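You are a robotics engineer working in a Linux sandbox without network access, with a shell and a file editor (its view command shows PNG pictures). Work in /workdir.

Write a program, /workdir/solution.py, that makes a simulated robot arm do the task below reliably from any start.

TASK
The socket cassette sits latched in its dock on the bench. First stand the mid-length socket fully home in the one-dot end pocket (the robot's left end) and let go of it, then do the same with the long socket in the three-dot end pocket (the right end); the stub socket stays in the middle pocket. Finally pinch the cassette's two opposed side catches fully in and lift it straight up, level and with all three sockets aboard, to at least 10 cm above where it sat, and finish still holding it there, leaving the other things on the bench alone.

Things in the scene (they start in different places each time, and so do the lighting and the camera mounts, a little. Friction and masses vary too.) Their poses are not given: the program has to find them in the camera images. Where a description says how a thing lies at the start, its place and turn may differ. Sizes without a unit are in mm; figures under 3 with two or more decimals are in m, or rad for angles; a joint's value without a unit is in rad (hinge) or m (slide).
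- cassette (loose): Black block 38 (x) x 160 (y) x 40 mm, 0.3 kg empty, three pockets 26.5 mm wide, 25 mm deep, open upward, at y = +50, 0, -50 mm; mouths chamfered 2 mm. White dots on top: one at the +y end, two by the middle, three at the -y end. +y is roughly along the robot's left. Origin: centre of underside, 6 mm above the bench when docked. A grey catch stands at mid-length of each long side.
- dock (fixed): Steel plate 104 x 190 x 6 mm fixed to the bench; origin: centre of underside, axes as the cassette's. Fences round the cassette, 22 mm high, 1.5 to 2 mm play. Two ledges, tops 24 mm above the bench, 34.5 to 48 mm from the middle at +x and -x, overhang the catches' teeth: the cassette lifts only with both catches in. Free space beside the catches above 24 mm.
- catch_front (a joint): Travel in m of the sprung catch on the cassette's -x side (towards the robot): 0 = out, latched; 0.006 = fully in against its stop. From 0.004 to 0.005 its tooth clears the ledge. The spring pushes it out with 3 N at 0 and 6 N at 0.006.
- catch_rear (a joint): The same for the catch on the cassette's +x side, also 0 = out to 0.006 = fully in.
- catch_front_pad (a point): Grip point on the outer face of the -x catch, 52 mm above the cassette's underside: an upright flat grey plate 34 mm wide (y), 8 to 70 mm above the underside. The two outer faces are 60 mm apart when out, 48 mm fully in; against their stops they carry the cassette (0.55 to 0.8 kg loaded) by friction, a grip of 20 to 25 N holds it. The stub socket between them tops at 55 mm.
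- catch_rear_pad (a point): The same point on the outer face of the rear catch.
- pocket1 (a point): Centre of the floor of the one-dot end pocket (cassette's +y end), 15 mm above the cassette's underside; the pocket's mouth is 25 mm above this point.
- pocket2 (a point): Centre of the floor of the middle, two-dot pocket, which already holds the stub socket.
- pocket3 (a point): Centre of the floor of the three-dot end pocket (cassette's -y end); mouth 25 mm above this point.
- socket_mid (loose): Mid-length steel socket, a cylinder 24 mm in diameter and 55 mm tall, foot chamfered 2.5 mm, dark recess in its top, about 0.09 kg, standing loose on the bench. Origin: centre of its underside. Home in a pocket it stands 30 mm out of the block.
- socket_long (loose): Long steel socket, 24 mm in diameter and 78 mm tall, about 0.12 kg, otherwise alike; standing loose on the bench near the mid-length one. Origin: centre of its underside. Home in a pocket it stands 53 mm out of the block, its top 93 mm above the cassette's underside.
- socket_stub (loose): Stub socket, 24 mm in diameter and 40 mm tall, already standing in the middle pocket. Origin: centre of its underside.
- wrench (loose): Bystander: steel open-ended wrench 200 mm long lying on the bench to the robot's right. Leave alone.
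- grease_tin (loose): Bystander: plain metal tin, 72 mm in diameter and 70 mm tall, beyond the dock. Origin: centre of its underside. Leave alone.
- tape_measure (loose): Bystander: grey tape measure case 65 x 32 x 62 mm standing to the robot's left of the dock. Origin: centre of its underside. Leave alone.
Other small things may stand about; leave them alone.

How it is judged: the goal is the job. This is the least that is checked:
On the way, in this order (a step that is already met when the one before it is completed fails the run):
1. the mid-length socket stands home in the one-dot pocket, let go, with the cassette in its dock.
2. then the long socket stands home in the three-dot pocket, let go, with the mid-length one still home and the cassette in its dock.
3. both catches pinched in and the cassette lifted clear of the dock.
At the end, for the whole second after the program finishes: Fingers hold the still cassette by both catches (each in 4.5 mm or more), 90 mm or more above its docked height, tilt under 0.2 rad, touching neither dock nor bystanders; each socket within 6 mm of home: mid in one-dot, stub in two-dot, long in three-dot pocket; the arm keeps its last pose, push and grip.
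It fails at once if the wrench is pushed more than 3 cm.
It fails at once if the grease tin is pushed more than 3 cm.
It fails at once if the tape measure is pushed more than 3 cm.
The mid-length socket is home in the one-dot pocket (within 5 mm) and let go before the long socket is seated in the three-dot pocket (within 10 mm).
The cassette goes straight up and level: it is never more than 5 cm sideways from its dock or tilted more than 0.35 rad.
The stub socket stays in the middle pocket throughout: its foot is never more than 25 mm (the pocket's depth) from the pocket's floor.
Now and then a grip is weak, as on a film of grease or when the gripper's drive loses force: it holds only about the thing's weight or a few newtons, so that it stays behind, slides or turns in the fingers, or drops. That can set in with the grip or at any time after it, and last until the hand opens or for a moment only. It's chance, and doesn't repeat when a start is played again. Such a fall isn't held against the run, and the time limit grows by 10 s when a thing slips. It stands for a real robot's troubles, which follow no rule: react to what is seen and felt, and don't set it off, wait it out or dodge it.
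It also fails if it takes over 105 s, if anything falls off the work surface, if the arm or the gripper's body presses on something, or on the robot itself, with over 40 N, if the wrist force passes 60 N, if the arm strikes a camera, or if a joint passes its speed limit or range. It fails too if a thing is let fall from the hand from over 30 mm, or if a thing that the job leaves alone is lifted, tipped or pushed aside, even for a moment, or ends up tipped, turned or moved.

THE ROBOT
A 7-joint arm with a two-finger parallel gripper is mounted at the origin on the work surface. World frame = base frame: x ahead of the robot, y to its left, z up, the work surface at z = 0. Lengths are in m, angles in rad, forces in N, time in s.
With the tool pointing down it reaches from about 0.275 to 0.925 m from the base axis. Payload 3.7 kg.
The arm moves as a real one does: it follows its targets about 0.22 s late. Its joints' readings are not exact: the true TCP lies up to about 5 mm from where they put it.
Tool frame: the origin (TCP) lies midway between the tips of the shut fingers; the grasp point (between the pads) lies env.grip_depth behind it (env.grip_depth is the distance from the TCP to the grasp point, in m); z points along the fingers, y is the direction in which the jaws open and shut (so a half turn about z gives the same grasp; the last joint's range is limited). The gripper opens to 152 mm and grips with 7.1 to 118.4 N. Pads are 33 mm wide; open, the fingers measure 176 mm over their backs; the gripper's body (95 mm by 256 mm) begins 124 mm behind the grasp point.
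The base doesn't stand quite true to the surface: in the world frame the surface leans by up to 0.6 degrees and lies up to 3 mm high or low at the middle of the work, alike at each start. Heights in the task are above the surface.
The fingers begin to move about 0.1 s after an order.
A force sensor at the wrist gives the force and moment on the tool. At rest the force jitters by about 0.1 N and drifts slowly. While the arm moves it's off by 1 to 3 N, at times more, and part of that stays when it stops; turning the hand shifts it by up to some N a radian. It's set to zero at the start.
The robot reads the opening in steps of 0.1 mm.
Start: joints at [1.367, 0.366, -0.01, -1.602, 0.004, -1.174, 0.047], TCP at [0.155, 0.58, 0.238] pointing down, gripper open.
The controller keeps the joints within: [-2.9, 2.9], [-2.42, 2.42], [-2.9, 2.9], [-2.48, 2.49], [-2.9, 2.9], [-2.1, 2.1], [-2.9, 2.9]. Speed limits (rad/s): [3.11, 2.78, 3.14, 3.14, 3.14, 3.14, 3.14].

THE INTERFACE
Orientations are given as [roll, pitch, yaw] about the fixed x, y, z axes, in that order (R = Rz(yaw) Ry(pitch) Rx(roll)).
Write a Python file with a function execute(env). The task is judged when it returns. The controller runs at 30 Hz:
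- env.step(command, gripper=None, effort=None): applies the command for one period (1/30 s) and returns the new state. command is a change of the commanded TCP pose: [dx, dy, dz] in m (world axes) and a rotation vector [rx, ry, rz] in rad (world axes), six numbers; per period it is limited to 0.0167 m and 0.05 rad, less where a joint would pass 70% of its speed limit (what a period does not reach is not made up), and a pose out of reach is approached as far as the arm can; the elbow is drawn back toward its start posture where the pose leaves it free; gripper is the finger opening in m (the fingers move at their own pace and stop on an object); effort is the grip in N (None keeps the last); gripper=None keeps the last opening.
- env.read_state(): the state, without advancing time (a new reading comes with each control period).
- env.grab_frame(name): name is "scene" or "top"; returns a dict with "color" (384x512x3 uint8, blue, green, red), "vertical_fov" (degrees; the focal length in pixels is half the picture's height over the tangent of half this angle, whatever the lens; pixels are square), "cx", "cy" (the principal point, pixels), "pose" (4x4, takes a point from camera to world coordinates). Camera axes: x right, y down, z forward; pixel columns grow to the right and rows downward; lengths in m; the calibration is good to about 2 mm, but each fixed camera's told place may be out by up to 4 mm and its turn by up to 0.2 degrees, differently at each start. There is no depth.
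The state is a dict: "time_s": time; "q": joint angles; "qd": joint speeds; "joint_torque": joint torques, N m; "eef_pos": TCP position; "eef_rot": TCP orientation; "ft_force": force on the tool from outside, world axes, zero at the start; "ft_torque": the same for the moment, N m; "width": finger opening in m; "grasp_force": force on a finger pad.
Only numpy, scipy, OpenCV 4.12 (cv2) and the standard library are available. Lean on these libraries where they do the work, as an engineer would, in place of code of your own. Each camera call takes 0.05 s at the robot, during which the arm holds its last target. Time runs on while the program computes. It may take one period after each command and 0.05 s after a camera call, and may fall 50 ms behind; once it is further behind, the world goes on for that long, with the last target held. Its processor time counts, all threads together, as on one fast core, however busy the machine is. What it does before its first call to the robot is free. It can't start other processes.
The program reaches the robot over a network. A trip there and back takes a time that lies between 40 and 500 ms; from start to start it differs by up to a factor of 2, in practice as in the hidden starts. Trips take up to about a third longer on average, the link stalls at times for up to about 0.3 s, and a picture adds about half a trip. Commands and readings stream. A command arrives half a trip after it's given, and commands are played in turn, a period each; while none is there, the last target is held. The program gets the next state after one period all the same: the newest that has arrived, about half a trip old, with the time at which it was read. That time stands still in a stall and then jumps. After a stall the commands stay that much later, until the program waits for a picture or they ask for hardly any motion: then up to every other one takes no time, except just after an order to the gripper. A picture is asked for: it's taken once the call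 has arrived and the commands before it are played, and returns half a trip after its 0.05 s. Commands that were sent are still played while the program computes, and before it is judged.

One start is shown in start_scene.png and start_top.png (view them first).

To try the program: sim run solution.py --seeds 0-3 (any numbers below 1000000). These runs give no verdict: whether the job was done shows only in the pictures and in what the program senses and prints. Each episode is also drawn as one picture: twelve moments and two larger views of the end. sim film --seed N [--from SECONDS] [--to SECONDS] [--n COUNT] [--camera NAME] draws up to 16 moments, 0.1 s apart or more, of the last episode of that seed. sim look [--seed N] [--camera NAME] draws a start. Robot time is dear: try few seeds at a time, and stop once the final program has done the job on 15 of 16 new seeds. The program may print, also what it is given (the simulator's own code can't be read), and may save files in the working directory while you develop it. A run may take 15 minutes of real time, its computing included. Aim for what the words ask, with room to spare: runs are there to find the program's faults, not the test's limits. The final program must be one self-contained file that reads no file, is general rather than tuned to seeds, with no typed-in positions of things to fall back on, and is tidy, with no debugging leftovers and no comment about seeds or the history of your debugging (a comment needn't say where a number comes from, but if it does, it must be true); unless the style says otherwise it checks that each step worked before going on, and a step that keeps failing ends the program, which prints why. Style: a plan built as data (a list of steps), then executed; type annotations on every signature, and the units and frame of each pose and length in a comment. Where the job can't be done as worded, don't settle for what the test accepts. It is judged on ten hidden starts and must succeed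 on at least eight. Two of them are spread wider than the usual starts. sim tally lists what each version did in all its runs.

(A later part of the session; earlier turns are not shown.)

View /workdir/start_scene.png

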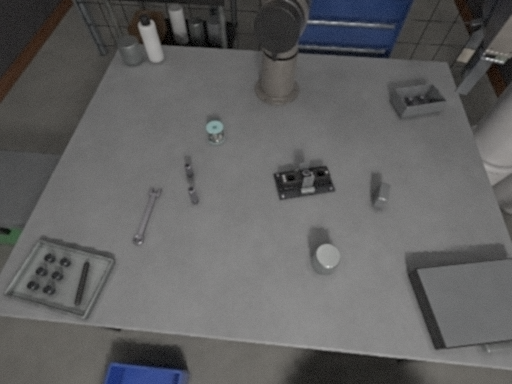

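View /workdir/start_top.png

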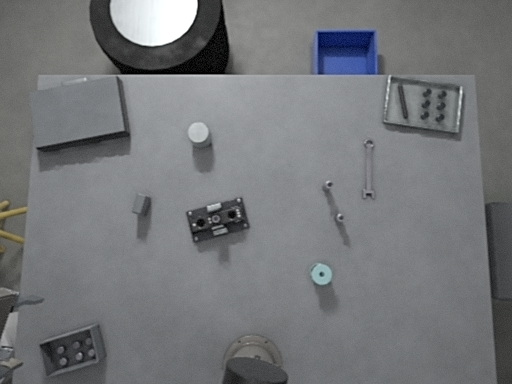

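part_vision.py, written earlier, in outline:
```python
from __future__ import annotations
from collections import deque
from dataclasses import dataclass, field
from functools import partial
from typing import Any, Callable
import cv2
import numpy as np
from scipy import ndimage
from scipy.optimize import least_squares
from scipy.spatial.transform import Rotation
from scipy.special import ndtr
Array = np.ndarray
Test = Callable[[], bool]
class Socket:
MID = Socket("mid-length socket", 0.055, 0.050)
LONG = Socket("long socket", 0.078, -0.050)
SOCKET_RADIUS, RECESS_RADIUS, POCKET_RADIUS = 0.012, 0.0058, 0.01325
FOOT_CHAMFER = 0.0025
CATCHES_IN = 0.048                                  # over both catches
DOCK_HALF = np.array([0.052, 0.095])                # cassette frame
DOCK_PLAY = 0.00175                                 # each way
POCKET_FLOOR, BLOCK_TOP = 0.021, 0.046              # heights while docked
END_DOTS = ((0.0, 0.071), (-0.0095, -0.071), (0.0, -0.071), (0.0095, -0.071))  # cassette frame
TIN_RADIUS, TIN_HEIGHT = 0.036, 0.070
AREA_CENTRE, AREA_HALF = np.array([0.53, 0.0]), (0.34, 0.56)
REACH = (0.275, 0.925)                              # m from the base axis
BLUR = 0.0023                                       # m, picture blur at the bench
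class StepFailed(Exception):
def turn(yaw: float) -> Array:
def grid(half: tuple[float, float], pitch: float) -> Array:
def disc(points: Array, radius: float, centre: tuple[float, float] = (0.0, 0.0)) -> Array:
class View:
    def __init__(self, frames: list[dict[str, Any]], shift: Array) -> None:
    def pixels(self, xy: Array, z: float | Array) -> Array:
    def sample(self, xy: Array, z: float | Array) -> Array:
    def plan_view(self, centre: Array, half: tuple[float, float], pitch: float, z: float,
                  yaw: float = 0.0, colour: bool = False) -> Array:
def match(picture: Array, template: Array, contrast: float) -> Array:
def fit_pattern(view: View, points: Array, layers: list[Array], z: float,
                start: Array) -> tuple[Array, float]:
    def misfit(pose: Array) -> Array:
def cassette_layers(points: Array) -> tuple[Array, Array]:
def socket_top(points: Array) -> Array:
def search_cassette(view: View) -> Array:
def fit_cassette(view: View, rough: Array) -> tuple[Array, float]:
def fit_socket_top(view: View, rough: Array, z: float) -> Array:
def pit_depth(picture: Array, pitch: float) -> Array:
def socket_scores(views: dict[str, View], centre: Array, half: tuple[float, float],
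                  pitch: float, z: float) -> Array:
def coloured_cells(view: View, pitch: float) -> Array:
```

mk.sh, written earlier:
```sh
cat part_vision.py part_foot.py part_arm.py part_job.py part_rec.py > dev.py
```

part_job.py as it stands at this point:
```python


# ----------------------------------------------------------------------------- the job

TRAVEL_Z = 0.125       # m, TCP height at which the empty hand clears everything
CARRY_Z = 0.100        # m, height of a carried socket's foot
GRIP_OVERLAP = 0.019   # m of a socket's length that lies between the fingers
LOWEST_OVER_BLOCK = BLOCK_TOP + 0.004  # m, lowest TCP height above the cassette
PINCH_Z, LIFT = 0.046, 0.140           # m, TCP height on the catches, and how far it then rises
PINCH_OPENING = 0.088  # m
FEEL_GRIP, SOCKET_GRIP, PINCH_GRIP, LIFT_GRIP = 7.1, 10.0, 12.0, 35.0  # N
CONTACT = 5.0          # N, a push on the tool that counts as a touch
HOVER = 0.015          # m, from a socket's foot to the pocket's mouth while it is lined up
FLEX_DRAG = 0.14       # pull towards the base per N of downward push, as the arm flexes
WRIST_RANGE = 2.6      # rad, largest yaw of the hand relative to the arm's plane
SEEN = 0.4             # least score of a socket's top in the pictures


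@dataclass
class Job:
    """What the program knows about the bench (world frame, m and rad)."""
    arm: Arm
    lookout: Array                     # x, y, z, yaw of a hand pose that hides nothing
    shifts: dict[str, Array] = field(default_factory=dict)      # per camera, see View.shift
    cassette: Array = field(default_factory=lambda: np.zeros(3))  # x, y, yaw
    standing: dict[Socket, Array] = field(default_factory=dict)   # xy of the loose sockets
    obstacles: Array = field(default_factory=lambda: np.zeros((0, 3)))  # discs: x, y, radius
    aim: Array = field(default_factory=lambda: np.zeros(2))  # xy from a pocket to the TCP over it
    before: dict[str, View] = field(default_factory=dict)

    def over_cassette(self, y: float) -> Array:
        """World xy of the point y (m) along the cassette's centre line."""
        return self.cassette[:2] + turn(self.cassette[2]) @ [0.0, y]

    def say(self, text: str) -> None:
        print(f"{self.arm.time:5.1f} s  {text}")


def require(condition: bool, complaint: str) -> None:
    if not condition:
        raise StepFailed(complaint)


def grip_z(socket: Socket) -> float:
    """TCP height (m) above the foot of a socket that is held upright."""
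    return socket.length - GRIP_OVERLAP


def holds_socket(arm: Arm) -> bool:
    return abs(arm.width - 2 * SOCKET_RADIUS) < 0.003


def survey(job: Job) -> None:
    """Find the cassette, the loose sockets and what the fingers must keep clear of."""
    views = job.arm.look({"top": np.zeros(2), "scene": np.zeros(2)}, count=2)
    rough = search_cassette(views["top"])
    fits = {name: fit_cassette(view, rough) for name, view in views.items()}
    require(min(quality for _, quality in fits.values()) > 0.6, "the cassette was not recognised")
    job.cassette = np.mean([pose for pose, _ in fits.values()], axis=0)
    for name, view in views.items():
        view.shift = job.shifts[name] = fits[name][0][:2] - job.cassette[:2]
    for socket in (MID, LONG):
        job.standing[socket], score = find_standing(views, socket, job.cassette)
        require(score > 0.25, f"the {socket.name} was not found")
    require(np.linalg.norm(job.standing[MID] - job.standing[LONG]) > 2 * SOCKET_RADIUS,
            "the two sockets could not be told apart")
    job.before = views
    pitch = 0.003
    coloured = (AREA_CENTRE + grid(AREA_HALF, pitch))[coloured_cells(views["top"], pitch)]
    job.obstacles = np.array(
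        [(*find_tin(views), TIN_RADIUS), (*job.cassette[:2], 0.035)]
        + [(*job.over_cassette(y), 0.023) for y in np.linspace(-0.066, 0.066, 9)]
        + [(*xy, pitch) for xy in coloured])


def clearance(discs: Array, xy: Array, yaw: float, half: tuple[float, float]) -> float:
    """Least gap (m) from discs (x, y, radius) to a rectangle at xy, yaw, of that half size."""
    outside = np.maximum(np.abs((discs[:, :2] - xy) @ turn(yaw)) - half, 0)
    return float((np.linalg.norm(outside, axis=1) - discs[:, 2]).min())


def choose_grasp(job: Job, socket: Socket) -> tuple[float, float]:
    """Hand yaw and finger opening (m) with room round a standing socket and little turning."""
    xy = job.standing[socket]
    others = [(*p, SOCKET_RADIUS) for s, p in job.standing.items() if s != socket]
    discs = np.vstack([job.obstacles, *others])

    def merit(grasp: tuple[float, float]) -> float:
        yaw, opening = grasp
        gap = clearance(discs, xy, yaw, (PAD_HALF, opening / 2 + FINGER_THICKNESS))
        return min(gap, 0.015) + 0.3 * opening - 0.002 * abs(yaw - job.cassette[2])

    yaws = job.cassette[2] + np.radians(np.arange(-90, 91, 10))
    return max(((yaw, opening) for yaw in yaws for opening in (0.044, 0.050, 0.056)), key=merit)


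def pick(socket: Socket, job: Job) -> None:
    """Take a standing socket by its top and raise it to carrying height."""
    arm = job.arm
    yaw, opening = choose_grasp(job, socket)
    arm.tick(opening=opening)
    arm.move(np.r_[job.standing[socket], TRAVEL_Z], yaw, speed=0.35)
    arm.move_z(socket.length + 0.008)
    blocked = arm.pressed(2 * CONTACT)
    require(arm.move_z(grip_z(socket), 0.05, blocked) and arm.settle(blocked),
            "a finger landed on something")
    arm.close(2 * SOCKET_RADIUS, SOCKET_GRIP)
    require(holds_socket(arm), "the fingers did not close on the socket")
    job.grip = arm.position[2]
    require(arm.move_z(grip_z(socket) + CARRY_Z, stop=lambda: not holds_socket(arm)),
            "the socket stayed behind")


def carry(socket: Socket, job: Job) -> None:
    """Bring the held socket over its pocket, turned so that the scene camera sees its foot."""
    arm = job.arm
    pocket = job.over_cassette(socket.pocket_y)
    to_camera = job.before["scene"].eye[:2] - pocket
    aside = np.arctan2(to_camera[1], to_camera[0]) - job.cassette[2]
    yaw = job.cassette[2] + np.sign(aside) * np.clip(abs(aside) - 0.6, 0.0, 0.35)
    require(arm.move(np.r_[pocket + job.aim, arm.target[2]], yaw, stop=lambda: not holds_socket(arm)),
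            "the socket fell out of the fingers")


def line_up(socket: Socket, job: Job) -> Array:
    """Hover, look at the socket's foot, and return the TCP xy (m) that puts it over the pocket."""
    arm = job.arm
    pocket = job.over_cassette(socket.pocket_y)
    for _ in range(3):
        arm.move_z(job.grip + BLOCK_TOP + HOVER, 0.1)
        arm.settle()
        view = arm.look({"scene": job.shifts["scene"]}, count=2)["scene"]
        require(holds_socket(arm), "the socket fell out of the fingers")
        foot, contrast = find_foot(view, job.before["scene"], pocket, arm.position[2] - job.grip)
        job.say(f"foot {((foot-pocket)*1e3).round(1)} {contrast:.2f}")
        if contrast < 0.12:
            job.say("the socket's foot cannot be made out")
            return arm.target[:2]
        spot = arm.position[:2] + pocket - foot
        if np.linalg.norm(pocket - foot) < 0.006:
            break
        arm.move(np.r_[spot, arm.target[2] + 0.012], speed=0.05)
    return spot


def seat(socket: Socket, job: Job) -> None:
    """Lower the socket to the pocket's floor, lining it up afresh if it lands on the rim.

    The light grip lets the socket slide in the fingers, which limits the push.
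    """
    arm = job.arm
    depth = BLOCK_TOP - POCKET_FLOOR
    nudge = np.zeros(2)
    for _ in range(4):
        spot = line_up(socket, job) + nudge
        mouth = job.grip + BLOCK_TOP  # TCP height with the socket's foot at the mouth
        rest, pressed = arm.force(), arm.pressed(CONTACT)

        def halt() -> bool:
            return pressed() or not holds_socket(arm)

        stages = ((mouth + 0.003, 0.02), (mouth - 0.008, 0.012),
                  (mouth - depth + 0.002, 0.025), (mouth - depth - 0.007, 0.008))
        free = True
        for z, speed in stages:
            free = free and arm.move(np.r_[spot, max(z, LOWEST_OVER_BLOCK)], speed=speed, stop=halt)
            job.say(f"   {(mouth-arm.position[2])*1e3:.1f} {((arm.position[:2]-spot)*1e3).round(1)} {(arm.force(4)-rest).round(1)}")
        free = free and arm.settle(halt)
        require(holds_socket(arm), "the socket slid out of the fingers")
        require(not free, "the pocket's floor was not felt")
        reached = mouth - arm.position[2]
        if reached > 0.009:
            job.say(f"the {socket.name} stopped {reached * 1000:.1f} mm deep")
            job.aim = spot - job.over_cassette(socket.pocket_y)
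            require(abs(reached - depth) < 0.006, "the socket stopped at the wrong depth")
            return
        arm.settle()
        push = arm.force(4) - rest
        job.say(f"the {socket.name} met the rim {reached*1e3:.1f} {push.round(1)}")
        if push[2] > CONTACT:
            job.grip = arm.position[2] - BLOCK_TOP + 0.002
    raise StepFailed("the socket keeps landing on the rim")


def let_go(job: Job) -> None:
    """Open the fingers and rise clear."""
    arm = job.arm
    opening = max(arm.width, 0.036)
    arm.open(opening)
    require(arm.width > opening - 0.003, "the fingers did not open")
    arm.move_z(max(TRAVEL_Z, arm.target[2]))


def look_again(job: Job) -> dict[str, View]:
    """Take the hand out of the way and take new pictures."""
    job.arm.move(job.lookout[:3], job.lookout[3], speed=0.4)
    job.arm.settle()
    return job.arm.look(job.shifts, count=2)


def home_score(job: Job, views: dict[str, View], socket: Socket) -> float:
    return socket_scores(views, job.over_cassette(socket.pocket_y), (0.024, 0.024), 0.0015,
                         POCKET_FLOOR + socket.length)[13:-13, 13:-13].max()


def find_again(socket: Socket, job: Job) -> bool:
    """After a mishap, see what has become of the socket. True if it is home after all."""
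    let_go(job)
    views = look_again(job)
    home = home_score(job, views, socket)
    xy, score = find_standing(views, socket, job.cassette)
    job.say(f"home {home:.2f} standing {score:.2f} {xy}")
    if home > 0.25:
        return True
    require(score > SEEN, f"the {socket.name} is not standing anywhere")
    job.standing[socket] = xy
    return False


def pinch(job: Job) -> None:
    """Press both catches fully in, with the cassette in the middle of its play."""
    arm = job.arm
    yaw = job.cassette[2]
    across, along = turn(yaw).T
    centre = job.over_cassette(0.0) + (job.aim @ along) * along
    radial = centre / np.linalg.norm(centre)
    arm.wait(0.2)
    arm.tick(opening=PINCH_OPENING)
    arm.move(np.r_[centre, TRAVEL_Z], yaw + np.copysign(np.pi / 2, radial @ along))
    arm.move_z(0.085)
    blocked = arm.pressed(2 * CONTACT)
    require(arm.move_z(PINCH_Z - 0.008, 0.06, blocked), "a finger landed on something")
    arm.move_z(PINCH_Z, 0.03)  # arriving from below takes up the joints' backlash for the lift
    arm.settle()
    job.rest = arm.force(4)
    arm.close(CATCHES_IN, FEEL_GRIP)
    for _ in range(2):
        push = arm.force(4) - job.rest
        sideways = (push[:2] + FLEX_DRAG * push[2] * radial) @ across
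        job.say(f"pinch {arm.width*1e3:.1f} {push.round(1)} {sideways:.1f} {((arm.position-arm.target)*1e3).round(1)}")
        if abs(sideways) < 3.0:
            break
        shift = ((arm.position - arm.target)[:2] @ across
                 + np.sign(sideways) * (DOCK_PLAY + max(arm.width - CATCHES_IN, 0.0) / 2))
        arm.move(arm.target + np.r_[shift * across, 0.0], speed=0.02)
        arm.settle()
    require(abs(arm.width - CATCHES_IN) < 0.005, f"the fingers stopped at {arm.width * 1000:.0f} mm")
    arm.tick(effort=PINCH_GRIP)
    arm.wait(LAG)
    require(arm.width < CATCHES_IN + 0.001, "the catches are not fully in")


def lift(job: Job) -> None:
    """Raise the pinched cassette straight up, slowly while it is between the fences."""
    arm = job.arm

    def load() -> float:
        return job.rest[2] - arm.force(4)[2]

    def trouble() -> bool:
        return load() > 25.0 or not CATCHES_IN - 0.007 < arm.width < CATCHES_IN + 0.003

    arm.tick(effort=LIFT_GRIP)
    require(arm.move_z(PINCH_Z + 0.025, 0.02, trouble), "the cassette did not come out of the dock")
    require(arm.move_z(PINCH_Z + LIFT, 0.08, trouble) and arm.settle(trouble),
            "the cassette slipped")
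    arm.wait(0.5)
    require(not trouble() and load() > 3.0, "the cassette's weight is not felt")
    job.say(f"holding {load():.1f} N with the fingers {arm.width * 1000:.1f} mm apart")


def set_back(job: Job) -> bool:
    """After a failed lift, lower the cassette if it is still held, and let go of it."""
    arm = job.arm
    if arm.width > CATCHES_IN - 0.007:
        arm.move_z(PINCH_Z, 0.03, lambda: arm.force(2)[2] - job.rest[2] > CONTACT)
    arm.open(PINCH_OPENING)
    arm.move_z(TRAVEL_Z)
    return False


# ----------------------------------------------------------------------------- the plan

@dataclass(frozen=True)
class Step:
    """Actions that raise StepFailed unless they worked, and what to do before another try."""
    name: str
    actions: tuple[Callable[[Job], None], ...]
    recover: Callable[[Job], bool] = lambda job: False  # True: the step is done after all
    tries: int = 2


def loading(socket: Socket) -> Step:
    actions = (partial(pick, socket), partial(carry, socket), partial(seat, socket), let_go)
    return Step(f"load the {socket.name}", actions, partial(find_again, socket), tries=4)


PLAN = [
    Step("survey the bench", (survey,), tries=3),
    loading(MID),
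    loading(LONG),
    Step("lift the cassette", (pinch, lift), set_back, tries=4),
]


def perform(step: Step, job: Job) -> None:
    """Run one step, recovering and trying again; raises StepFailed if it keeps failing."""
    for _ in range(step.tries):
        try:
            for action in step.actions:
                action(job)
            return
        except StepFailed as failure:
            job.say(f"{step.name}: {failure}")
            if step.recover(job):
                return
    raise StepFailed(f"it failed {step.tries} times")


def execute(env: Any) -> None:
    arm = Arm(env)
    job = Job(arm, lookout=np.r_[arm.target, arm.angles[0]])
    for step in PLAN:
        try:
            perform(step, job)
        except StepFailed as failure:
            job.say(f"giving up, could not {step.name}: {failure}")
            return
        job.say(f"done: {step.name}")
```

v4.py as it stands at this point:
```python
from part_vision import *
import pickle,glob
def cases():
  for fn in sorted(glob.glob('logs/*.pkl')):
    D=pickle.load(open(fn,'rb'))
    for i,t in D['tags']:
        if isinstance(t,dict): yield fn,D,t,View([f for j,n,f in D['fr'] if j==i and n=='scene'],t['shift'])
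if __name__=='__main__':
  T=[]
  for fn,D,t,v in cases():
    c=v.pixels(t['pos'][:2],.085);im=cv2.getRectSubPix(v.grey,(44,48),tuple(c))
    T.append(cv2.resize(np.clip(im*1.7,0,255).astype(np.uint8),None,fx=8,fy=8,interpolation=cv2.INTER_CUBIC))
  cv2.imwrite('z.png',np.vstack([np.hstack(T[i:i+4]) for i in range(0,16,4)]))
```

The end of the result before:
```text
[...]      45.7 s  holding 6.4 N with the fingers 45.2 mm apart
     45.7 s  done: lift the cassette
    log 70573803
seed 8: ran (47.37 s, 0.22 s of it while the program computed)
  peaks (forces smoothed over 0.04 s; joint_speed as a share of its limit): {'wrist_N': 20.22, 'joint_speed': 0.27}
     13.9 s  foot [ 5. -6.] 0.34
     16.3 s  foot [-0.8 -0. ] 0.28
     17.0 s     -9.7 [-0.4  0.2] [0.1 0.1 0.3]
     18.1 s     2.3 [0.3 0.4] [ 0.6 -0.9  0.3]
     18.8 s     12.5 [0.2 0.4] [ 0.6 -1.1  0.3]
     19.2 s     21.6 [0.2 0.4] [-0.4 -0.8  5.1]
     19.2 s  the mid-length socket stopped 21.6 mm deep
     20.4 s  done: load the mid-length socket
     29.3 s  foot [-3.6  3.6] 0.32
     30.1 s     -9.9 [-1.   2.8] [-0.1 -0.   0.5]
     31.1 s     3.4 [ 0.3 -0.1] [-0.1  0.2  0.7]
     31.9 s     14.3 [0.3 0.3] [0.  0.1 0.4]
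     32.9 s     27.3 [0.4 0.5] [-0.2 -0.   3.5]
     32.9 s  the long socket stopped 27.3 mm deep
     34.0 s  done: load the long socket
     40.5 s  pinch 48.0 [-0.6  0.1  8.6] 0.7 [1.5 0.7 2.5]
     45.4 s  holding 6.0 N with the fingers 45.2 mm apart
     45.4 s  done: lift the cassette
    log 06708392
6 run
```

```bash
cd /workdir; python3 - <<'E'
s=open('part_job.py').read()
s=s.replace("GRIP_OVERLAP = 0.019","GRIP_OVERLAP = 0.018").replace("BLOCK_TOP + 0.004  #","BLOCK_TOP + 0.002  #")
s=s.replace("(mouth - depth - 0.007, 0.008)","(mouth - depth - 0.010, 0.008)").replace("abs(reached - depth) < 0.006","reached > depth - 0.004")
s=s.replace('''        shift = ((arm.position - arm.target)[:2] @ across
                 + np.sign(sideways) * (DOCK_PLAY + max(arm.width - CATCHES_IN, 0.0) / 2))
''','''        shift = np.sign(sideways) * (DOCK_PLAY + max(arm.width - CATCHES_IN, 0.0) / 2)
''').replace("    for _ in range(2):\n        push","    for _ in range(3):\n        push")
s=s.replace('''            job.say(f"   {(mouth-arm.position[2])*1e3:.1f} {((arm.position[:2]-spot)*1e3).round(1)} {(arm.force(4)-rest).round(1)}")\n''','')
open('part_job.py','w').write(s)
E
cat > part_inj.py <<'E'

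# test harness: drop a socket once, a pseudo-random time after it has left the bench
_step=_Rec.step
def _inj(s,c,gripper=None,effort=None):
    if not hasattr(s,'n'):
        g=np.random.default_rng(int(abs(s.fr[0][2]['pose'][1,3])*1e12)%10**8+SALT);s.n=0;s.which=g.integers(2);s.when=g.integers(*WHEN);s.k=-1;s.fired=False
    if gripper==0.0: s.k+=1;s.n=0;s.up=False
    if s.k==s.which and not s.fired:
        if c[2]>5e-4:s.up=True
        if s.up:s.n+=1
        if s.n==s.when:print('INJECT',s.which,s.when)
        if s.when<=s.n<s.when+4:gripper=.03
        if s.n==s.when+4:gripper=0.0;s.fired=True
    return _step(s,c,gripper,effort)
_Rec.step=_inj
E
sh mk.sh; (cat dev.py; echo "SALT=0;WHEN=(10,75)"; cat part_inj.py) > inj.py; rm logs/*; sim run inj.py --seeds 10-17 | grep -v "done: \(surv\|feel\)\|drawn\|printed"
cat > v5.py <<'E'
from part_vision import *
import pickle,glob
T=[]
for fn in sorted(glob.glob('logs/*.pkl')):
    D=pickle.load(open(fn,'rb'));idx=sorted({j for j,n,f in D['fr'] if n=='top'});j1=idx[1];print(fn)
    T.append(np.hstack([np.clip(View([f for j,n,f in D['fr'] if j==j1 and n==m][:2],np.zeros(2)).plan_view(np.array([.55,-.05]),(.28,.38),.0016,.012)*1.4,0,255).astype(np.uint8) for m in('top','scene')]))
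cv2.imwrite('z.png',np.vstack([np.hstack(T[i:i+2]) for i in range(0,len(T)-1,2)]))
E
python3 v5.py
```

View /workdir/z.png

```text
seed 10: ran (20.13 s, 0.39 s of it while the program computed)
  peaks (forces smoothed over 0.04 s; joint_speed as a share of its limit): {'wrist_N': 3.05, 'joint_speed': 0.25}
    INJECT 0 74
     12.5 s  load the mid-length socket: the socket fell out of the fingers
     17.9 s  home 0.00 standing 0.10 [ 0.66715325 -0.06646658]
     17.9 s  giving up, could not load the mid-length socket: the mid-length socket is not standing anywhere
    log 83221327
seed 11: ran (61.26 s, 0.39 s of it while the program computed)
  peaks (forces smoothed over 0.04 s; joint_speed as a share of its limit): {'wrist_N': 18.48, 'joint_speed': 0.39}
     13.0 s  foot [-0.4 -7.6] 0.40
     15.4 s  foot [-0.2 -0.1] 0.40
     19.3 s  the mid-length socket stopped 30.0 mm deep
     20.5 s  done: load the mid-length socket
     26.2 s  load the long socket: the socket stayed behind
    INJECT 1 59
     31.8 s  home 0.00 standing 0.70 [ 0.50910247 -0.26658348]
     43.0 s  foot [-0.1  2.4] 0.36
     46.8 s  the long socket stopped 28.9 mm deep
     47.9 s  done: load the long socket
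     54.4 s  pinch 47.6 [ 0.9 -0.2  6.1] 1.5 [1.7 0.7 2.1]
     59.3 s  holding 7.2 N with the fingers 45.1 mm apart
     59.3 s  done: lift the cassette
    log 30292081
seed 12: ran (57.64 s, 0.42 s of it while the program computed)
  peaks (forces smoothed over 0.04 s; joint_speed as a share of its limit): {'wrist_N': 22.19, 'joint_speed': 0.28}
     12.6 s  foot [ 2.  -2.8] 0.37
     16.2 s  the mid-length socket stopped 27.4 mm deep
     17.4 s  done: load the mid-length socket
    INJECT 1 37
     23.5 s  load the long socket: the socket fell out of the fingers
     28.8 s  home 0.00 standing 0.66 [ 0.45525682 -0.17792106]
     39.5 s  foot [-1.8  1. ] 0.25
     43.0 s  the long socket stopped 27.1 mm deep
     44.1 s  done: load the long socket
     50.7 s  pinch 47.7 [-1.  -0.   9.4] 0.2 [1.  0.5 1.5]
     55.6 s  holding 5.9 N with the fingers 45.3 mm apart
     55.6 s  done: lift the cassette
    log 33458473
seed 13: ran (34.01 s, 0.38 s of it while the program computed)
  peaks (forces smoothed over 0.04 s; joint_speed as a share of its limit): {'wrist_N': 2.91, 'joint_speed': 0.24}
      9.4 s  load the mid-length socket: the socket stayed behind
     16.0 s  home 0.00 standing 0.68 [ 0.65727657 -0.26510347]
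    INJECT 1 59
     25.9 s  load the mid-length socket: the socket fell out of the fingers
     31.8 s  home 0.00 standing 0.21 [ 0.46558696 -0.28934171]
     31.8 s  giving up, could not load the mid-length socket: the mid-length socket is not standing anywhere
    log 46054651
seed 14: ran (31.3 s, 0.38 s of it while the program computed)
  peaks (forces smoothed over 0.04 s; joint_speed as a share of its limit): {'wrist_N': 19.97, 'joint_speed': 0.28}
     13.2 s  foot [-4.3  1.7] 0.27
     17.1 s  the mid-length socket stopped 29.3 mm deep
     18.3 s  done: load the mid-length socket
    INJECT 1 19
     23.9 s  load the long socket: the socket fell out of the fingers
     29.2 s  home 0.09 standing 0.23 [ 0.77724142 -0.47261672]
     29.2 s  giving up, could not load the long socket: the long socket is not standing anywhere
    log 76622713
seed 15: ran (36.08 s, 0.36 s of it while the program computed)
  peaks (forces smoothed over 0.04 s; joint_speed as a share of its limit): {'wrist_N': 18.95, 'joint_speed': 0.29}
     14.1 s  foot [ 0.8 -5.8] 0.40
     18.0 s  the mid-length socket stopped 28.8 mm deep
     19.4 s  done: load the mid-length socket
    INJECT 1 69
     27.5 s  load the long socket: the socket fell out of the fingers
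     33.6 s  home 0.00 standing 0.13 [ 0.46508104 -0.34805386]
     33.6 s  giving up, could not load the long socket: the long socket is not standing anywhere
    log 16892922
seed 16: ran (60.08 s, 0.36 s of it while the program computed)
  peaks (forces smoothed over 0.04 s; joint_speed as a share of its limit): {'wrist_N': 22.66, 'joint_speed': 0.28}
    INJECT 0 36
     10.0 s  load the mid-length socket: the socket fell out of the fingers
     15.5 s  home 0.00 standing 0.62 [ 0.65544987 -0.2781981 ]
     27.5 s  foot [ 0.6 -4.2] 0.38
     31.4 s  the mid-length socket stopped 29.2 mm deep
     32.6 s  done: load the mid-length socket
     41.5 s  foot [-0.2  0.8] 0.40
     45.3 s  the long socket stopped 27.2 mm deep
     46.6 s  done: load the long socket
     53.2 s  pinch 47.7 [-0.5 -0.   9.8] 0.7 [1.7 0.6 2.2]
     58.1 s  holding 6.9 N with the fingers 45.2 mm apart
     58.1 s  done: lift the cassette
    log 14906864
seed 17: ran (66.24 s, 0.37 s of it while the program computed)
  peaks (forces smoothed over 0.04 s; joint_speed as a share of its limit): {'wrist_N': 24.04, 'joint_speed': 0.28}
     13.3 s  foot [ 1.  -0.7] 0.38
     16.9 s  the mid-length socket stopped 26.6 mm deep
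     18.3 s  done: load the mid-length socket
    INJECT 1 12
     23.9 s  load the long socket: the socket stayed behind
     30.6 s  home 0.00 standing 0.58 [ 0.58454004 -0.1716113 ]
     41.8 s  foot [-2.6  3.7] 0.36
     44.4 s  the long socket met the rim 1.7 [-3.   1.1 24.8]
     46.6 s  foot [ 2.8 -0.1] 0.31
     50.2 s  the long socket stopped 25.9 mm deep
     51.6 s  done: load the long socket
     58.2 s  pinch 50.7 [ 5.2 -0.6  5.2] 6.0 [2.2 0.2 1.9]
     59.0 s  pinch 47.7 [-0.1  0.9 12.4] 1.6 [0.7 0.4 1.8]
     63.9 s  holding 6.0 N with the fingers 45.3 mm apart
     63.9 s  done: lift the cassette
    log 62126676
8 run
logs/14906864.pkl
logs/16892922.pkl
logs/30292081.pkl
logs/33458473.pkl
logs/46054651.pkl
logs/62126676.pkl
logs/76622713.pkl
logs/83221327.pkl
```

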